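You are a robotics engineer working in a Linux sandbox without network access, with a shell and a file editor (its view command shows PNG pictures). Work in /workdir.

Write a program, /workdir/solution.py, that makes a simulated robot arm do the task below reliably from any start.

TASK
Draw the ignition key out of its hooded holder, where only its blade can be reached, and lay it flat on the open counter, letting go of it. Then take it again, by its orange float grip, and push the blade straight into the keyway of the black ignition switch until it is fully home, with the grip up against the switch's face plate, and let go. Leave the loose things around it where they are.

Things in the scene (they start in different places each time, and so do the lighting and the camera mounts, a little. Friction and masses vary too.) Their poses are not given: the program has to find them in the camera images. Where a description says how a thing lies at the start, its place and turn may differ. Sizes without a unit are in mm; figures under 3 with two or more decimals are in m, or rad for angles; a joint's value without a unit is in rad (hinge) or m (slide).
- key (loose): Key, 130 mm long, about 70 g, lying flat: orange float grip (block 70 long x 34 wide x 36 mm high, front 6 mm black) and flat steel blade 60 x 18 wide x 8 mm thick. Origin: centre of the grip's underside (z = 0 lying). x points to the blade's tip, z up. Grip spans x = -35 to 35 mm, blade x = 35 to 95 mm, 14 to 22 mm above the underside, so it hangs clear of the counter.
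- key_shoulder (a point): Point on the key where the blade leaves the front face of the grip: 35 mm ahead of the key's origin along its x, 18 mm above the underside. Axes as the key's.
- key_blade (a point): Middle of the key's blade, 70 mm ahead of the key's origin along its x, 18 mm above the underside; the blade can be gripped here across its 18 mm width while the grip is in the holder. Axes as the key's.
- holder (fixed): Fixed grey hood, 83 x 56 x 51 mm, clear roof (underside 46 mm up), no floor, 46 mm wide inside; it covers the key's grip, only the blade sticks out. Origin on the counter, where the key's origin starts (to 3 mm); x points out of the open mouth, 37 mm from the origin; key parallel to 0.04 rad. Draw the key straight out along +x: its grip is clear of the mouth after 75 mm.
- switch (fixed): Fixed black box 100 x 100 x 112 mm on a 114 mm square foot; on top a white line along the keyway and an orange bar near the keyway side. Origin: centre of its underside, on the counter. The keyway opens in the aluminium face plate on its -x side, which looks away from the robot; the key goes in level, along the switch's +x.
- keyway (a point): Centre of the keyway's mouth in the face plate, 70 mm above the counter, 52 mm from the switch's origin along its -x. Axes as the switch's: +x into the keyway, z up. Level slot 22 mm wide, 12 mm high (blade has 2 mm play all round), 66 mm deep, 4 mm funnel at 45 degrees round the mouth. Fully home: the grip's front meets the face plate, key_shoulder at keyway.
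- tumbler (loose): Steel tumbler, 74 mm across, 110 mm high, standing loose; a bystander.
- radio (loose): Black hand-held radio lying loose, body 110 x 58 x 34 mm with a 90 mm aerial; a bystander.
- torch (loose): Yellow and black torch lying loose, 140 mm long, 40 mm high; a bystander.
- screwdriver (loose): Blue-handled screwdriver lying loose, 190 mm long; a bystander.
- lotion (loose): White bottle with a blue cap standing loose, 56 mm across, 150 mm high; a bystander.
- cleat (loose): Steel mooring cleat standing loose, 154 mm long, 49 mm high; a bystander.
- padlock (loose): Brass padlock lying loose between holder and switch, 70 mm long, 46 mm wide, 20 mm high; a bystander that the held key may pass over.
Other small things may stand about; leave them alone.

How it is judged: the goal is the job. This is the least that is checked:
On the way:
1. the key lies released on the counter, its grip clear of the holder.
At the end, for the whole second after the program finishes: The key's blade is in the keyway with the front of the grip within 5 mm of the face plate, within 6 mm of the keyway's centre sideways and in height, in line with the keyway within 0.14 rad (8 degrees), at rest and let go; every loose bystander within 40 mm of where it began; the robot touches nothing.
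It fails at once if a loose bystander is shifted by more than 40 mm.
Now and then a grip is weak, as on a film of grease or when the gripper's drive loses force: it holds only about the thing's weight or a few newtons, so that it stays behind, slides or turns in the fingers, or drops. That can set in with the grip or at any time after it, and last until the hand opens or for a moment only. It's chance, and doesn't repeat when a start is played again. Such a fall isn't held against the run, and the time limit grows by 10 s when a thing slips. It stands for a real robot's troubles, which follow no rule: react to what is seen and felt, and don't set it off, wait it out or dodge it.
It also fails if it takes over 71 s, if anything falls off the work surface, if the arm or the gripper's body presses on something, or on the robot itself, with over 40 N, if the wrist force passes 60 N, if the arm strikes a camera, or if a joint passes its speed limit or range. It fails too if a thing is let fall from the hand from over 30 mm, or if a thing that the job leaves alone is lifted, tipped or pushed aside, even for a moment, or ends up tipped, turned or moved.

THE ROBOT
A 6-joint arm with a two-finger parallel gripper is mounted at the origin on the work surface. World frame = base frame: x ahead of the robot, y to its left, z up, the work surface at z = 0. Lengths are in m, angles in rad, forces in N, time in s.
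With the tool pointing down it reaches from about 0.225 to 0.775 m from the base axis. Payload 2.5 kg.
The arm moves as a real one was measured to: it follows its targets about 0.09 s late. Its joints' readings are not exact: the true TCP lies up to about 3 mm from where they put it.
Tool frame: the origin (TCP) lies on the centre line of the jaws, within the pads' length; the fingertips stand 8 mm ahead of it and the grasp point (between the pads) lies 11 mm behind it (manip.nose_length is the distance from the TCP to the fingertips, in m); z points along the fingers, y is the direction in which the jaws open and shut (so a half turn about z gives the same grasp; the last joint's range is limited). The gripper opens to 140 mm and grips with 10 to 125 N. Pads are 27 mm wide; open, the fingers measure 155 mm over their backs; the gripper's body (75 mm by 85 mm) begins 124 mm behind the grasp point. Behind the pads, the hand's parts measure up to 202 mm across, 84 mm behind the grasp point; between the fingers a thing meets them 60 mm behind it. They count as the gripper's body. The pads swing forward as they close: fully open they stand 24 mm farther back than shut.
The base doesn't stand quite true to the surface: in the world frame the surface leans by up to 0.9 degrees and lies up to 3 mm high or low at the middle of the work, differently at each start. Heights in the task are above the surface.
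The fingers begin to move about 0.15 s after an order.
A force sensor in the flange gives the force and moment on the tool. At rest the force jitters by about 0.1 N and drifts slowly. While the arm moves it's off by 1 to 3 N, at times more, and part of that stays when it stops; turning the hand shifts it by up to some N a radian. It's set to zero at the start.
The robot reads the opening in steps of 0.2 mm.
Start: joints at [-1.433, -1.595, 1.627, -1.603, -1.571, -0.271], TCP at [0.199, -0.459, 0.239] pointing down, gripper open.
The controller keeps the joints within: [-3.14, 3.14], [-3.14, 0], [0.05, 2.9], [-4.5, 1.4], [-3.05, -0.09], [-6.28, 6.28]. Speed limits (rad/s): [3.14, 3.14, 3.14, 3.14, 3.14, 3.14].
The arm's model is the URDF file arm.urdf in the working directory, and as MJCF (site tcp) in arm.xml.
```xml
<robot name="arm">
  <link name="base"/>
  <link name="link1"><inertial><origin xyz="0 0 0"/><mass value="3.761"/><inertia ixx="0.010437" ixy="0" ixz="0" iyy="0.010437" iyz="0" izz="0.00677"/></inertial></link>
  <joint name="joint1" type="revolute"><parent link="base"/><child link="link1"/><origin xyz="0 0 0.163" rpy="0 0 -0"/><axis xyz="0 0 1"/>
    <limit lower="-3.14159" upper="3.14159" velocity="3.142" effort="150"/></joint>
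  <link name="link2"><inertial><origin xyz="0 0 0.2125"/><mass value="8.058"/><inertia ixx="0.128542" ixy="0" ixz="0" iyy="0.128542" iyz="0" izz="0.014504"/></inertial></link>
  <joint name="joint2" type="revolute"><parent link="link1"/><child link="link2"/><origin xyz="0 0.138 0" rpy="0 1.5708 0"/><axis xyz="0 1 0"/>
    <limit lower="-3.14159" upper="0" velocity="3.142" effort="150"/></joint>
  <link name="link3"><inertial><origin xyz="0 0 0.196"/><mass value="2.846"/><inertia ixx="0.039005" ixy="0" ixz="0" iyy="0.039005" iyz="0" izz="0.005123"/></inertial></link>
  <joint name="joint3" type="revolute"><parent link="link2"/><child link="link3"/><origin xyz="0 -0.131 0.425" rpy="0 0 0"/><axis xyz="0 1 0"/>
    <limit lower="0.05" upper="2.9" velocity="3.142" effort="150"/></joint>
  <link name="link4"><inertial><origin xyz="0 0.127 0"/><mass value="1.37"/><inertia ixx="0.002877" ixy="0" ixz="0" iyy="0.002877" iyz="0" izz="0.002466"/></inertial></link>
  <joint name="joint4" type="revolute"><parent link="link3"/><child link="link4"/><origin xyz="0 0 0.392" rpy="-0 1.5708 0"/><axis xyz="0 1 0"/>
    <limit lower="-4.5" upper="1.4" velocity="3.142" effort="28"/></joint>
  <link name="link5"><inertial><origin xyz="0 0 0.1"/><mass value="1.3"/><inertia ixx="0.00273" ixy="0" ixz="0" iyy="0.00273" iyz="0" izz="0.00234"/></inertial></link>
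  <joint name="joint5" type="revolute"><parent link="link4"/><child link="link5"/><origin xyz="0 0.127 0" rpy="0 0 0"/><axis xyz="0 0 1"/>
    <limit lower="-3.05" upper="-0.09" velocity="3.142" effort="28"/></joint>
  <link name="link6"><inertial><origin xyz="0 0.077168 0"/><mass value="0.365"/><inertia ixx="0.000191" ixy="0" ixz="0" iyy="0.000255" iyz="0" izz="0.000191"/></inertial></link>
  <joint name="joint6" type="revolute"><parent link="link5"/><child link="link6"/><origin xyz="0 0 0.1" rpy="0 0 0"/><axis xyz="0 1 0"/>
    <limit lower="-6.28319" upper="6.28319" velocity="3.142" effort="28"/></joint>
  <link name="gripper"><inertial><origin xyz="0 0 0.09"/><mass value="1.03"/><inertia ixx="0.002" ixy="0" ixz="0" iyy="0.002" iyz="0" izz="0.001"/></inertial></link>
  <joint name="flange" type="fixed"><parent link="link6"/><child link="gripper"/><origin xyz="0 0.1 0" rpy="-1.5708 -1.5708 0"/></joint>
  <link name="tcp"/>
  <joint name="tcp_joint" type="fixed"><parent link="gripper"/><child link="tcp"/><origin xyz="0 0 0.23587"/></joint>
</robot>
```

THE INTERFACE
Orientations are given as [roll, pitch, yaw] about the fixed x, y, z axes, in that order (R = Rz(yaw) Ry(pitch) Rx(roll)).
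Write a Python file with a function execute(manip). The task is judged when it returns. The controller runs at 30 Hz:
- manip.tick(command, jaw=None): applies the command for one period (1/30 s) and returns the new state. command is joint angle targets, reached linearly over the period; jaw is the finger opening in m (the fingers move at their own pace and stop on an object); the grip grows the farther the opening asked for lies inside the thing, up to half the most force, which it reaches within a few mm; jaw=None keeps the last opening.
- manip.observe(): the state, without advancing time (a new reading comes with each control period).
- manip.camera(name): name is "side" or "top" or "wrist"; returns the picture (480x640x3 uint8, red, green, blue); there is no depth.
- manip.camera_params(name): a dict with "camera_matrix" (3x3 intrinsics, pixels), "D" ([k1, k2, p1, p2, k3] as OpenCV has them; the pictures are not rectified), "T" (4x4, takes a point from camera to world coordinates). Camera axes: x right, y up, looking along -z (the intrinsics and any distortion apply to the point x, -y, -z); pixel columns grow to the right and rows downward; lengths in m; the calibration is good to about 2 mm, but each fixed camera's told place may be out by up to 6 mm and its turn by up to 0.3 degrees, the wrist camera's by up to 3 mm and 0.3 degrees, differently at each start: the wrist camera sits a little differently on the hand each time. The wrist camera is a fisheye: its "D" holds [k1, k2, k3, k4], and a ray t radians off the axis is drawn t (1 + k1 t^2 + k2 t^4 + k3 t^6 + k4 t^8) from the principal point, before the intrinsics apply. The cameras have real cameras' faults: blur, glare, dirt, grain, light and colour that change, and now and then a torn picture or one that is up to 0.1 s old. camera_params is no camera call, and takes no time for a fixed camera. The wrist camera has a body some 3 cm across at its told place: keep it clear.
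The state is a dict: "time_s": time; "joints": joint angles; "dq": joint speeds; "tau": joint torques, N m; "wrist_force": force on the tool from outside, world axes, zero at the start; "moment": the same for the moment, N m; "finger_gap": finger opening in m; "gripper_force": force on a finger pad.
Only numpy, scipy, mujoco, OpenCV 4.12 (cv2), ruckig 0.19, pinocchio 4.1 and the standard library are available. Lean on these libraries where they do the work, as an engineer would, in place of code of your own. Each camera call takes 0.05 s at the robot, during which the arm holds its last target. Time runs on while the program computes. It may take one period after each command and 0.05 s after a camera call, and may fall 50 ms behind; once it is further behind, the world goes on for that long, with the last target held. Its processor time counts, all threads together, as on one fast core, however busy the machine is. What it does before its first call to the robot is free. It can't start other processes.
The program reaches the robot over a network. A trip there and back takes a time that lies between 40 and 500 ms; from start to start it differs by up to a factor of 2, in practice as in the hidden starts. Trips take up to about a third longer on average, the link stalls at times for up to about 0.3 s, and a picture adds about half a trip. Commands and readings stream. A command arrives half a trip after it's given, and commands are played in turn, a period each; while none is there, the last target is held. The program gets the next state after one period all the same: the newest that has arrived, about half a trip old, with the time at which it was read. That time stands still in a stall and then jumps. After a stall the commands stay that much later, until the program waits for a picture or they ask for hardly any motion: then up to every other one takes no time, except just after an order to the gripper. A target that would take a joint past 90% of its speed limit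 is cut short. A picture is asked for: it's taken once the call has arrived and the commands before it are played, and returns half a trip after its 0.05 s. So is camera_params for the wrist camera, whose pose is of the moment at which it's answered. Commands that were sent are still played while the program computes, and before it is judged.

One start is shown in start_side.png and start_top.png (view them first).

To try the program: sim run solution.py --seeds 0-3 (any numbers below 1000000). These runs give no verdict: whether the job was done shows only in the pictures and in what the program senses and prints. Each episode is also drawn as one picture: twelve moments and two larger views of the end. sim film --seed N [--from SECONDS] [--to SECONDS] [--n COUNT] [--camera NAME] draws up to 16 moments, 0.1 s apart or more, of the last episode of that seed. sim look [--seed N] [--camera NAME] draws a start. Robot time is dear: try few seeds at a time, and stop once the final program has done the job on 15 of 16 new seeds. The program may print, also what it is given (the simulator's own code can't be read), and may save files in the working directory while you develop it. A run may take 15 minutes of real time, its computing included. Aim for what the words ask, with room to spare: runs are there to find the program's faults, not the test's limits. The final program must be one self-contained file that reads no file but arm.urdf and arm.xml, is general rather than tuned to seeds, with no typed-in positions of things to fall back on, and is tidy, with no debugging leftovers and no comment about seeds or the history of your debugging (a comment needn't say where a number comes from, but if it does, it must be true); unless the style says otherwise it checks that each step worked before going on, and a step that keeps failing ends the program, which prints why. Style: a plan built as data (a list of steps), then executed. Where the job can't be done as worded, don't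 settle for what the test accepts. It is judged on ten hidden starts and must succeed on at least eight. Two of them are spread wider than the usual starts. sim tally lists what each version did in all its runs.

```bash
cd /workdir; ls -la; cat arm.xml; sim --help; nproc
```

View /workdir/start_side.png

View /workdir/start_top.png

```text
total 608
drwxr-xr-x  3 agent agent   4096 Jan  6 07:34 .
drwxr-xr-x 23 root  root    4096 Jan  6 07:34 ..
-rw-r--r--  1 agent agent   2854 Jan  1  1970 arm.urdf
-rw-r--r--  1 agent agent   1910 Jan  1  1970 arm.xml
drwxr-xr-x  2 agent agent   4096 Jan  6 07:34 pics
-rw-r--r--  1 agent agent 320713 Jan  1  1970 start_side.png
-rw-r--r--  1 agent agent 278012 Jan  1  1970 start_top.png
<mujoco model="arm">
  <compiler angle="radian" eulerseq="XYZ"/>
  <worldbody>
    <body name="link1" pos="0 0 0.163" euler="0 0 -0">
      <joint name="joint1" axis="0 0 1" range="-3.14159 3.14159" armature="2.92"/>
      <inertial pos="0 0 0" mass="3.761" fullinertia="0.010437 0.010437 0.00677 0 0 0"/>
      <body name="link2" pos="0 0.138 0" euler="0 1.5708 0">
        <joint name="joint2" axis="0 1 0" range="-3.14159 0" armature="2.93"/>
        <inertial pos="0 0 0.2125" mass="8.058" fullinertia="0.128542 0.128542 0.014504 0 0 0"/>
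        <body name="link3" pos="0 -0.131 0.425" euler="0 0 0">
          <joint name="joint3" axis="0 1 0" range="0.05 2.9" armature="2.59"/>
          <inertial pos="0 0 0.196" mass="2.846" fullinertia="0.039005 0.039005 0.005123 0 0 0"/>
          <body name="link4" pos="0 0 0.392" euler="-0 1.5708 0">
            <joint name="joint4" axis="0 1 0" range="-4.5 1.4" armature="0.304"/>
            <inertial pos="0 0.127 0" mass="1.37" fullinertia="0.002877 0.002877 0.002466 0 0 0"/>
            <body name="link5" pos="0 0.127 0" euler="0 0 0">
              <joint name="joint5" axis="0 0 1" range="-3.05 -0.09" armature="0.299"/>
              <inertial pos="0 0 0.1" mass="1.3" fullinertia="0.00273 0.00273 0.00234 0 0 0"/>
              <body name="link6" pos="0 0 0.1" euler="0 0 0">
                <joint name="joint6" axis="0 1 0" range="-6.28319 6.28319" armature="0.292"/>
                <inertial pos="0 0.077168 0" mass="0.365" fullinertia="0.000191 0.000255 0.000191 0 0 0"/>
                <body name="gripper" pos="0 0.1 0" euler="-1.5708 -1.5708 0">
                  <inertial pos="0 0 0.090" mass="1.03" diaginertia="0.002 0.002 0.001"/>
                  <site name="tcp" pos="0 0 0.23587"/>
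                </body>
              </body>
            </body>
          </body>
        </body>
      </body>
    </body>
  </worldbody>
</mujoco>usage: sim [-h] {run,look,film,tally} ...

positional arguments:
  {run,look,film,tally}

options:
  -h, --help            show this help message and exit
4
```

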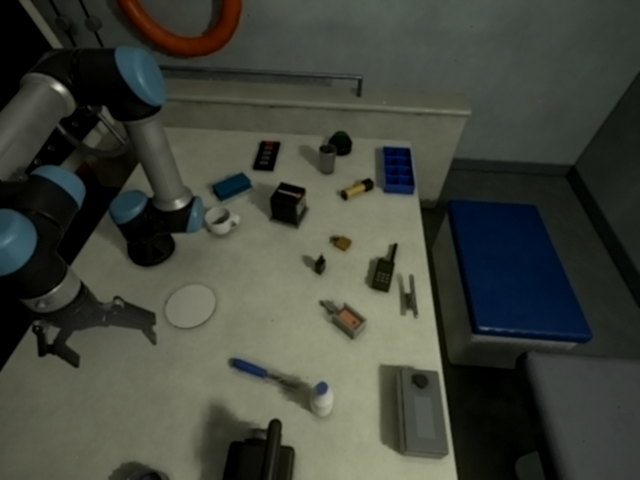

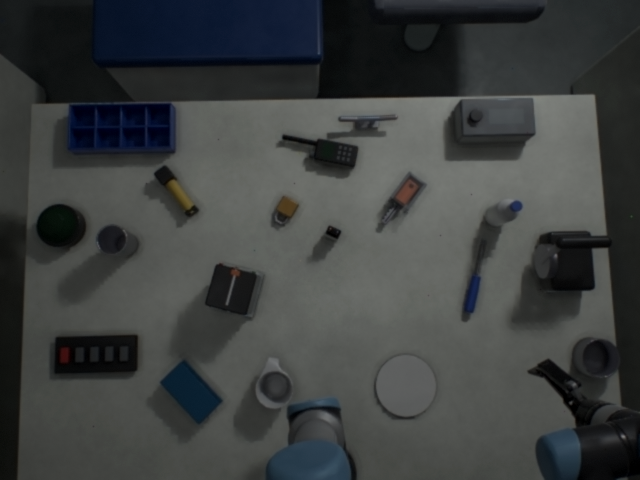

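```bash
cd /workdir; for c in run look film tally; do sim $c --help; done; ls pics; python3 -c "import sys;print(sys.version)"; python3 -m pip list 2>/dev/null; for s in 1 2 3 4 5 6; do sim look --seed $s --camera top; done; sim look --seed 1 --camera wrist
```

```text
usage: sim run [-h] [--seeds SEEDS] [--film] program

positional arguments:
  program

options:
  -h, --help     show this help message and exit
  --seeds SEEDS
  --film
usage: sim look [-h] [--seed SEED] [--camera CAMERA]

options:
  -h, --help       show this help message and exit
  --seed SEED
  --camera CAMERA
usage: sim film [-h] [--seed SEED] [--from START] [--to STOP] [--n N]
                [--camera CAMERA]

options:
  -h, --help       show this help message and exit
  --seed SEED
  --from START
  --to STOP
  --n N
  --camera CAMERA
usage: sim tally [-h] [program]

positional arguments:
  program

options:
  -h, --help  show this help message and exit
3.13.15 (main, Aug  5 2026, 12:25:43) [GCC 15.3.0]
picture: /workdir/pics/look_1.png
picture: /workdir/pics/look_2.png
picture: /workdir/pics/look_3.png
picture: /workdir/pics/look_4.png
picture: /workdir/pics/look_5.png
picture: /workdir/pics/look_6.png
picture: /workdir/pics/look_7.png
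```

```bash
cd /workdir; python3 -c "
import cv2,numpy as np
im=[cv2.imread(f'pics/look_{i}.png') for i in range(1,8)]
print([i.shape for i in im])
cv2.imwrite('m.png',np.vstack([np.hstack(im[0:2]),np.hstack(im[2:4]),np.hstack(im[4:6])]))"
```

View /workdir/m.png

View /workdir/pics/look_7.png

```text
[(480, 640, 3), (480, 640, 3), (480, 640, 3), (480, 640, 3), (480, 640, 3), (480, 640, 3), (480, 640, 3)]
```

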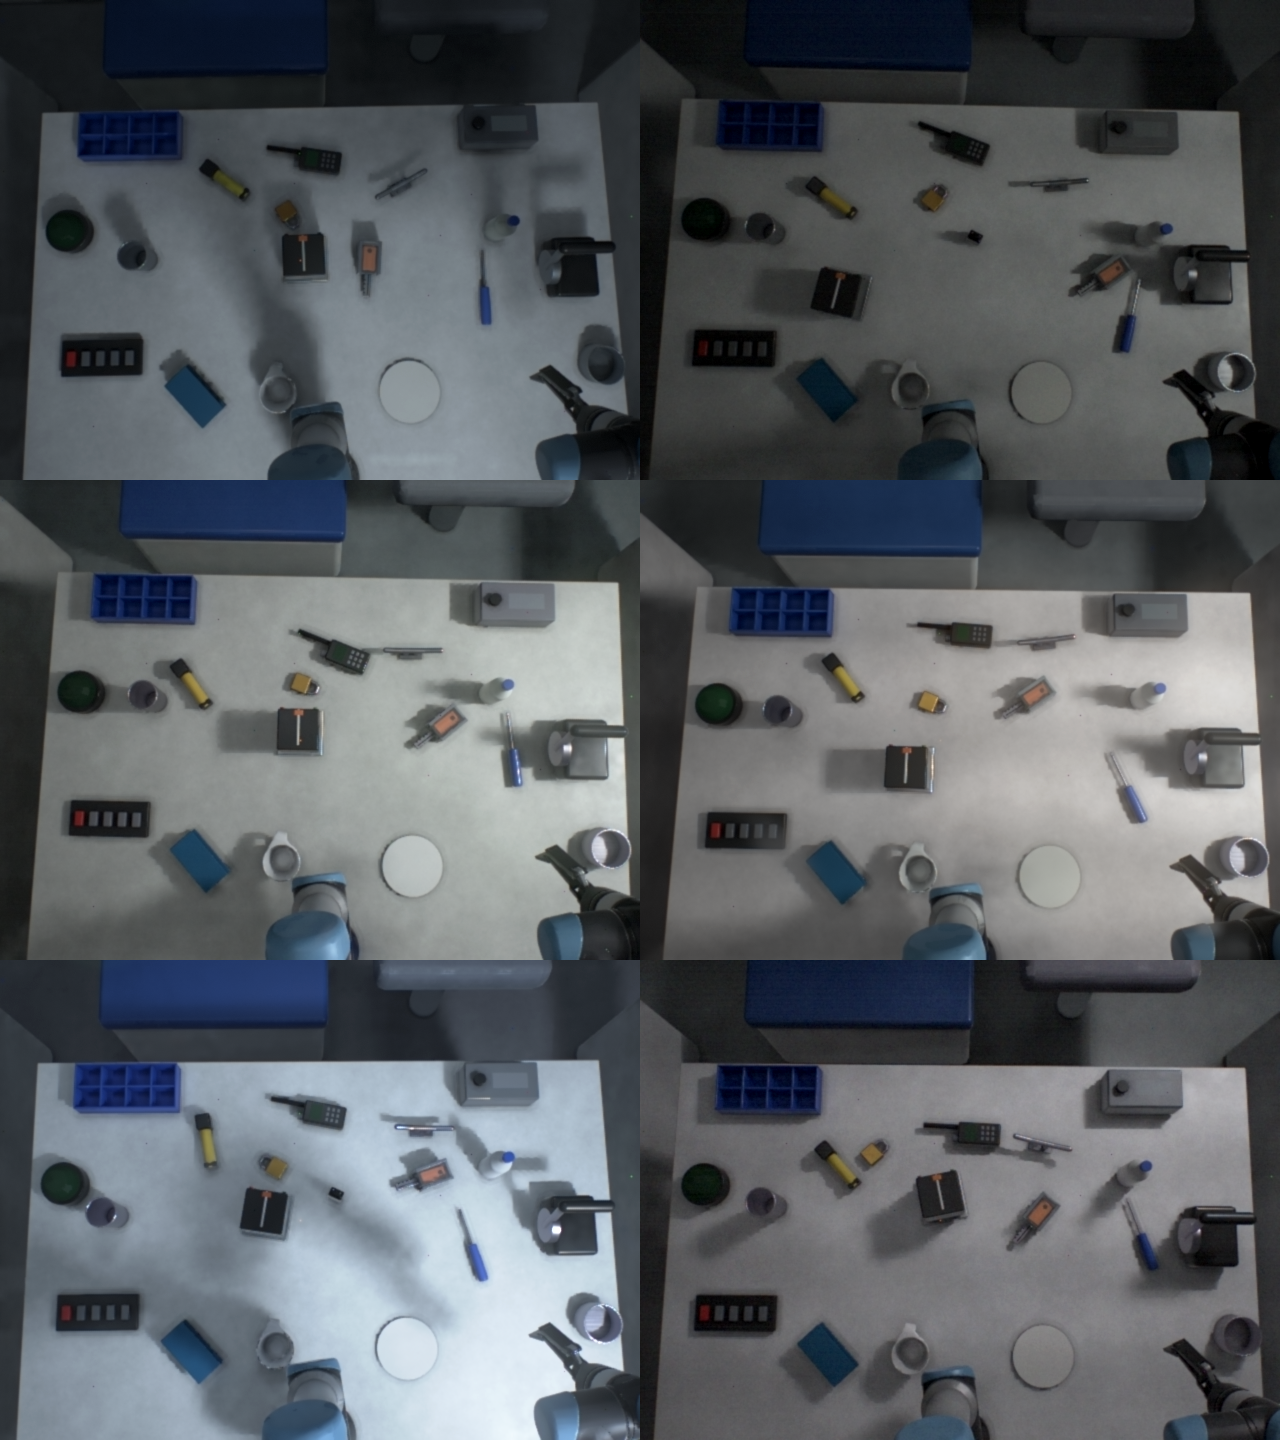

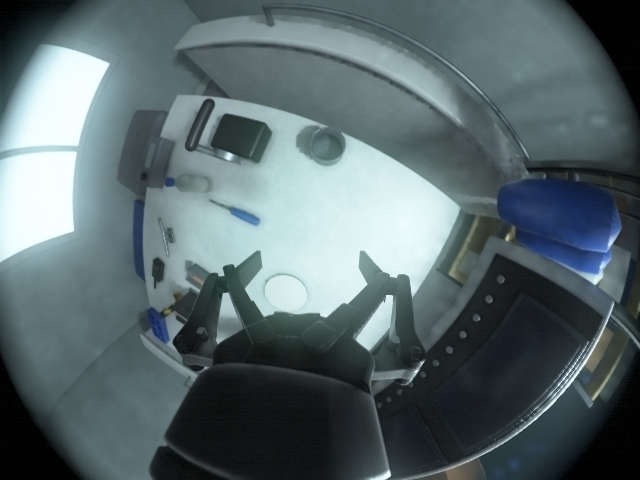

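```bash
cd /workdir; mkdir -p d; cat > p0.py <<'E'
import numpy as np, cv2, pickle, time, os
def execute(manip):
    np.set_printoptions(precision=4,suppress=True)
    print([a for a in dir(manip) if not a.startswith('_')], manip.nose_length)
    s=manip.observe(); print(s)
    out={}
    for n in ('top','side','wrist'):
        p=manip.camera_params(n); print(n,p, manip.observe()['time_s'])
        im=manip.camera(n); print(manip.observe()['time_s'])
        out[n]=(p,im)
    q=np.array(s['joints'])
    ts=[]
    for i in range(30):
        s=manip.tick(q+np.array([0,0,0,0,0,0.01*min(i,10)]),0.14 if i<5 else 0.06); ts.append((round(s['time_s'],3),round(s['joints'][5]-q[5],4),s['finger_gap']))
    print(ts)
    out['q']=q
    pickle.dump(out,open('d/p0_%d.pkl'%len(os.listdir('d')),'wb'))
E
time sim run p0.py --seeds 0-1
```

```text
seed 0: ran (2.95 s)
  peaks (forces smoothed over 0.04 s; joint_speed as a share of its limit): {'wrist_N': 0.32, 'joint_speed': 0.09}
  printed:
    ['IKError', 'camera', 'camera_params', 'nose_length', 'observe', 'tick'] 0.008
    {'time_s': 0.0, 'joints': array([-1.4333, -1.5945,  1.6272, -1.6035, -1.5708, -0.2713]), 'dq': array([ 0.001 , -0.0004, -0.0013, -0.0008, -0.0011, -0.0001]), 'tau': array([ -0.1289, -22.215 , -23.7171,  -2.6737,  -0.0154,   0.0104]), 'wrist_force': array([0., 0., 0.]), 'moment': array([-0.    , -0.0004,  0.0003]), 'gripper_force': 0.0, 'finger_gap': 0.14008}
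    top {'camera_matrix': array([[535.51,   0.  , 319.5 ],
           [  0.  , 535.51, 239.5 ],
           [  0.  ,   0.  ,   1.  ]]), 'D': array([0., 0., 0., 0., 0.]), 'T': array([[-0.0073,  0.9917, -0.1283,  0.4116],
           [-0.9999, -0.0081, -0.0059, -0.0045],
           [-0.0068,  0.1282,  0.9917,  1.3584],
           [ 0.    ,  0.    ,  0.    ,  1.    ]])} 0.0
    0.125
    side {'camera_matrix': array([[349.6933,   0.    , 320.8467],
           [  0.    , 349.48  , 244.4067],
           [  0.    ,   0.    ,   1.    ]]), 'D': array([0., 0., 0., 0., 0.]), 'T': array([[ 0.9976, -0.0552,  0.0406,  0.6244],
           [ 0.0684,  0.7565, -0.6504, -0.7337],
           [ 0.0052,  0.6517,  0.7585,  0.9341],
           [ 0.    ,  0.    ,  0.    ,  1.    ]])} 0.125
    0.2667
    wrist {'camera_matrix': array([[152.5 ,   0.  , 320.5 ],
           [  0.  , 152.2 , 237.15],
           [  0.  ,   0.  ,   1.  ]]), 'D': array([ 0.1013, -0.0175,  0.    ,  0.    ]), 'T': array([[-0.9178,  0.386 ,  0.0934,  0.2175],
           [-0.3971, -0.8915, -0.2182, -0.537 ],
           [-0.0009, -0.2373,  0.9714,  0.4556],
           [ 0.    ,  0.    ,  0.    ,  1.    ]])} 0.3833
    0.55
    [(0.592, np.float64(0.0), 0.14008), (0.617, np.float64(0.0), 0.14008), (0.667, np.float64(0.0), 0.14008), (0.683, np.float64(0.0), 0.14008), (0.717, np.float64(0.0006), 0.14008), (0.717, np.float64(0.0006), 0.14008), (0.8, np.float64(0.0137), 0.14008), (0.825, np.float64(0.0188), 0.14008), (0.85, np.float64(0.0236), 0.14008), (0.9, np.float64(0.035), 0.14008), (0.925, np.float64(0.0416), 0.14008), (0.967, np.float64(0.0534), 0.14008), (0.983, np.float64(0.0582), 0.14008), (1.033, np.float64(0.073), 0.13209), (1.05, np.float64(0.0779), 0.12801), (1.092, np.float64(0.0892), 0.11764000000000001), (1.125, np.float64(0.0945), 0.10931), (1.158, np.float64(0.0972), 0.10098000000000001), (1.175, np.float64(0.0981), 0.09690000000000001), (1.233, np.float64(0.0994), 0.08228), (1.25, np.float64(0.0996), 0.07803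), (1.292, np.float64(0.0998), 0.06766), (1.308, np.float64(0.0999), 0.06341000000000001), (1.358, np.float64(0.1), 0.060180000000000004), (1.392, np.float64(0.1), 0.06001000000000001), (1.417, np.float64(0.1), 0.06001000000000001), (1.467, np.float64(0.1), 0.06001000000000001), (1.492, np.float64(0.1), 0.06001000000000001), (1.525, np.float64(0.1), 0.06001000000000001), (1.567, np.float64(0.1), 0.06001000000000001)]
seed 1: ran (2.77 s)
  peaks (forces smoothed over 0.04 s; joint_speed as a share of its limit): {'wrist_N': 0.32, 'joint_speed': 0.09}
  printed:
    ['IKError', 'camera', 'camera_params', 'nose_length', 'observe', 'tick'] 0.008
    {'time_s': 0.0, 'joints': array([-1.4333, -1.5945,  1.6272, -1.6035, -1.5708, -0.2713]), 'dq': array([-0.0003,  0.0003, -0.0018,  0.0006,  0.001 ,  0.0011]), 'tau': array([  0.2997, -22.5646, -23.6835,  -2.6555,   0.0387,   0.024 ]), 'wrist_force': array([0., 0., 0.]), 'moment': array([0.0052, 0.0035, 0.002 ]), 'gripper_force': 0.0, 'finger_gap': 0.14008}
    top {'camera_matrix': array([[535.51,   0.  , 319.5 ],
           [  0.  , 535.51, 239.5 ],
           [  0.  ,   0.  ,   1.  ]]), 'D': array([0., 0., 0., 0., 0.]), 'T': array([[-0.0201,  0.9921, -0.1241,  0.4108],
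           [-0.9998, -0.0203, -0.0004,  0.0186],
           [-0.0029,  0.124 ,  0.9923,  1.3788],
           [ 0.    ,  0.    ,  0.    ,  1.    ]])} 0.0
    0.0917
    side {'camera_matrix': array([[349.6933,   0.    , 320.8467],
           [  0.    , 349.48  , 244.4067],
           [  0.    ,   0.    ,   1.    ]]), 'D': array([0., 0., 0., 0., 0.]), 'T': array([[ 0.9987, -0.012 ,  0.0505,  0.6355],
           [ 0.0414,  0.7713, -0.6351, -0.7108],
           [-0.0313,  0.6363,  0.7708,  0.9518],
           [ 0.    ,  0.    ,  0.    ,  1.    ]])} 0.0917
    0.225
    wrist {'camera_matrix': array([[152.5 ,   0.  , 320.5 ],
           [  0.  , 152.2 , 237.15],
           [  0.  ,   0.  ,   1.  ]]), 'D': array([ 0.1013, -0.0175,  0.    ,  0.    ]), 'T': array([[-0.9178,  0.386 ,  0.0934,  0.2175],
           [-0.3971, -0.8915, -0.2182, -0.537 ],
           [-0.0009, -0.2373,  0.9714,  0.4556],
           [ 0.    ,  0.    ,  0.    ,  1.    ]])} 0.2833
    0.4083
    [(0.442, np.float64(-0.0), 0.14008), (0.475, np.float64(0.0), 0.14008), (0.5, np.float64(-0.0), 0.14008), (0.542, np.float64(0.0012), 0.14008), (0.575, np.float64(0.0052), 0.14008), (0.608, np.float64(0.0116), 0.14008), (0.65, np.float64(0.0219), 0.14008), (0.667, np.float64(0.0265), 0.14008), (0.708, np.float64(0.0383), 0.14008), (0.75, np.float64(0.0505), 0.14008), (0.775, np.float64(0.058), 0.14008), (0.817, np.float64(0.0704), 0.13413), (0.85, np.float64(0.0804), 0.12597), (0.875, np.float64(0.0873), 0.11968000000000001), (0.908, np.float64(0.0935), 0.11135), (0.942, np.float64(0.0967), 0.10302), (0.983, np.float64(0.0986), 0.09265000000000001), (1.008, np.float64(0.0992), 0.08636), (1.042, np.float64(0.0996), 0.07803), (1.075, np.float64(0.0998), 0.06970000000000001), (1.108, np.float64(0.0999), 0.061880000000000004), (1.142, np.float64(0.0999), 0.060180000000000004), (1.175, np.float64(0.1), 0.06001000000000001), (1.208, np.float64(0.1), 0.06001000000000001), (1.242, np.float64(0.1), 0.06001000000000001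), (1.275, np.float64(0.1), 0.06001000000000001), (1.308, np.float64(0.1), 0.06001000000000001), (1.342, np.float64(0.1), 0.06001000000000001), (1.375, np.float64(0.1), 0.06001000000000001), (1.4, np.float64(0.1), 0.06001000000000001)]
seed 0 drawn, picture: /workdir/pics/film_2_0.png
seed 1 drawn, picture: /workdir/pics/film_2_1.png
2 run

real	0m8.492s
user	0m0.030s
sys	0m0.013s
```

```bash
cd /workdir; python3 -c "
import cv2,numpy as np
im=[cv2.imread(f'pics/look_{i}.png') for i in range(1,7)]
k=[(368,262),(465,272),(440,245),(392,215),(428,215),(398,255)]
s=[(304,257),(200,292),(300,252),(268,288),(266,252),(302,238)]
rows=[]
for P in (k[:3],k[3:],s[:3],s[3:]):
  off=0 if P in (k[:3],s[:3]) else 3
  rows.append(np.hstack([cv2.resize(im[i+off][y-42:y+42,x-42:x+42],None,fx=4.5,fy=4.5,interpolation=cv2.INTER_CUBIC) for i,(x,y) in enumerate(P)]))
cv2.imwrite('m.png',np.vstack(rows))"
```

View /workdir/m.png

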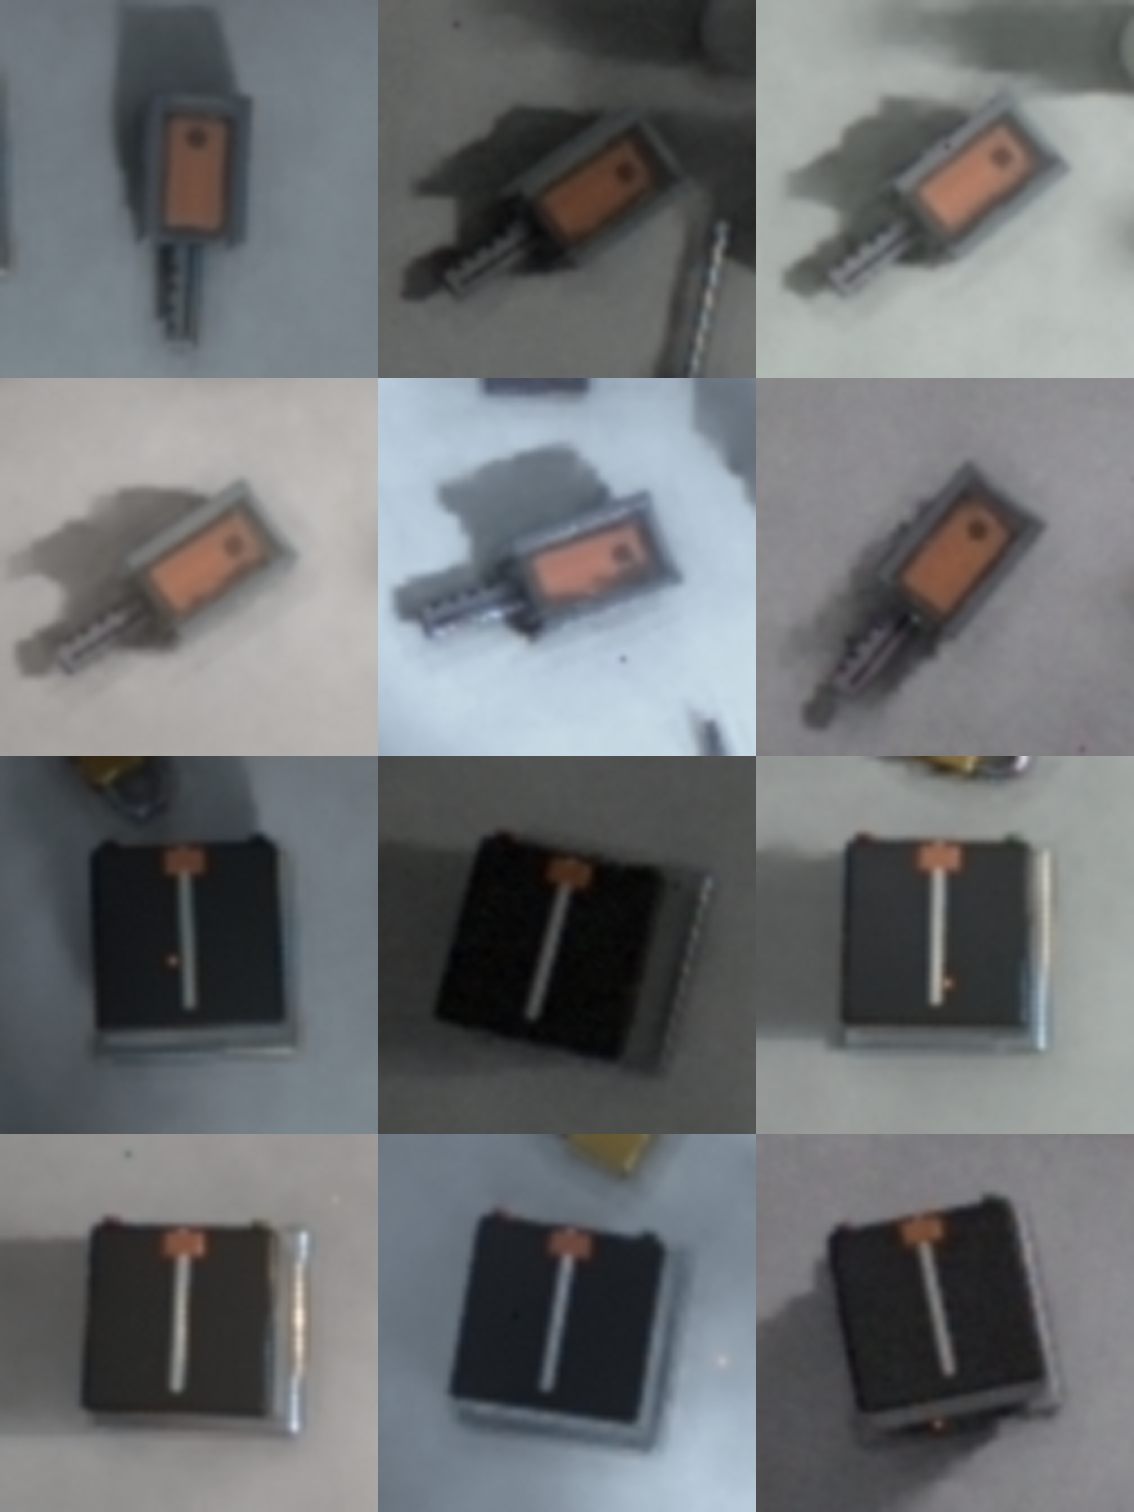

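```bash
cd /workdir; cat > base.py <<'E'
import numpy as np, cv2, mujoco, pickle, os
from scipy.spatial.transform import Rotation
from ruckig import Ruckig, InputParameter, Trajectory
DT=1/30
class Kin:
    def __init__(s):
        s.m=mujoco.MjModel.from_xml_path('arm.xml'); s.d=mujoco.MjData(s.m)
    def fk(s,q):
        s.d.qpos[:]=q; mujoco.mj_kinematics(s.m,s.d)
        T=np.eye(4); T[:3,:3]=s.d.site_xmat[0].reshape(3,3); T[:3,3]=s.d.site_xpos[0]; return T
    def ik(s,T,q):
        q=np.array(q,float); J=np.zeros((6,6))
        for _ in range(60):
            C=s.fk(q); e=np.r_[T[:3,3]-C[:3,3],Rotation.from_matrix(T[:3,:3]@C[:3,:3].T).as_rotvec()]
            if np.abs(e).max()<1e-6: return q
            mujoco.mj_comPos(s.m,s.d); mujoco.mj_jacSite(s.m,s.d,J[:3],J[3:],0)
            dq=np.linalg.solve(J.T@J+1e-6*np.eye(6),J.T@e); q+=dq*min(1,0.3/np.abs(dq).max())
        raise RuntimeError('ik')
def pose(p,yaw=0,pitch=0,roll=0):
    T=np.eye(4); T[:3,:3]=Rotation.from_euler('xyz',[roll,pitch,yaw]).as_matrix(); T[:3,3]=p; return T
def project(cam,P):
    T=cam['T']; c=((P-T[:3,3])@T[:3,:3])*[1,-1,-1]; K=cam['camera_matrix']; D=cam['D']
    if len(D)==4:
        r=np.hypot(c[...,0],c[...,1])+1e-12; t=np.arctan2(r,c[...,2]); t2=t*t
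        f=t*(1+t2*(D[0]+t2*(D[1]+t2*(D[2]+t2*D[3]))))/r
    else: f=1/c[...,2]
    return np.stack([K[0,0]*c[...,0]*f+K[0,2],K[1,1]*c[...,1]*f+K[1,2]],-1)
X0,Y0,RES,NX,NY=0.15,-0.6,0.002,375,600
def rectify(cam,im,z):
    x,y=np.meshgrid(X0+RES*np.arange(NX),Y0+RES*np.arange(NY))
    uv=project(cam,np.stack([x,y,np.full_like(x,z)],-1)).astype(np.float32)
    return cv2.remap(im,uv[...,0],uv[...,1],cv2.INTER_LINEAR)
def feats(im):
    f=cv2.GaussianBlur(im.astype(np.float32),(0,0),0.8)
    med=np.median(f.reshape(-1,3),0); f=f/med
    r,g,b=f[...,0],f[...,1],f[...,2]
    return np.clip((r-g-np.maximum(g-b-(r-g),0))/(r+g+0.3),0,1), f.mean(2)
def coarse(cam,im):
    out={}
    o,l=feats(rectify(cam,im,0.036))
    n,lab,st,ce=cv2.connectedComponentsWithStats((o>0.09).astype(np.uint8))
    i=1+np.argmin([abs(st[i,4]-540)+ (1e4 if ce[i,1]>330 else 0) for i in range(1,n)])
    P=np.argwhere(lab==i)[:,::-1]*RES+[X0,Y0]; c=P.mean(0); v=np.linalg.svd(P-c,full_matrices=False)[2][0]
    if v@[-1,1]<0: v=-v
    out['key']=(c+0.003*v,np.arctan2(v[1],v[0]))
    o,l=feats(rectify(cam,im,0.112))
    best=(-1,)
    for a in np.radians(np.arange(140,221,3)):
        x,y=np.meshgrid(np.arange(-24,25)*RES,np.arange(-24,25)*RES); u=x*np.cos(a)+y*np.sin(a); w=-x*np.sin(a)+y*np.cos(a)
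        t=cv2.GaussianBlur((((abs(w)<0.003)&(abs(u)<0.042))*1.0+((abs(w)<0.011)&(abs(u+0.042)<0.007))*0.5).astype(np.float32),(0,0),1)
        r=cv2.matchTemplate(l,t,cv2.TM_CCOEFF_NORMED)*(cv2.blur(l,(41,41))[24:-24,24:-24]<0.6); _,m,_,p=cv2.minMaxLoc(r)
        if m>best[0]: best=(m,(np.array(p)+24)*RES+[X0,Y0],a)
    out['switch']=best[1:]
    return out
E
python3 -c "
from base import *
np.set_printoptions(precision=4,suppress=True)
k=Kin()
for f in sorted(os.listdir('d')):
  d=pickle.load(open('d/'+f,'rb')); T=k.fk(d['q']); print(T); print(np.linalg.inv(T)@d['wrist'][0]['T']); print(coarse(*d['top']))
"
```

```text
[[ 0.3975 -0.9176 -0.      0.1988]
 [-0.9176 -0.3975  0.     -0.4588]
 [-0.      0.     -1.      0.2392]
 [ 0.      0.      0.      1.    ]]
[[-0.0004  0.9714  0.2373  0.0792]
 [ 1.      0.0002  0.001   0.0139]
 [ 0.001   0.2373 -0.9714 -0.2164]
 [ 0.      0.      0.      1.    ]]
{'key': (array([ 0.5263, -0.1044]), np.float64(3.1013762526942417)), 'switch': (array([0.536, 0.06 ]), np.float64(3.1764992386296798))}
[[ 0.3975 -0.9176 -0.      0.1988]
 [-0.9176 -0.3975  0.     -0.4588]
 [-0.      0.     -1.      0.2392]
 [ 0.      0.      0.      1.    ]]
[[-0.0005  0.9714  0.2373  0.0792]
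 [ 1.      0.0002  0.001   0.0139]
 [ 0.0009  0.2373 -0.9714 -0.2165]
 [ 0.      0.      0.      1.    ]]
{'key': (array([ 0.5308, -0.1859]), np.float64(2.534963859392818)), 'switch': (array([0.408, 0.326]), np.float64(2.8623399732707004))}
```

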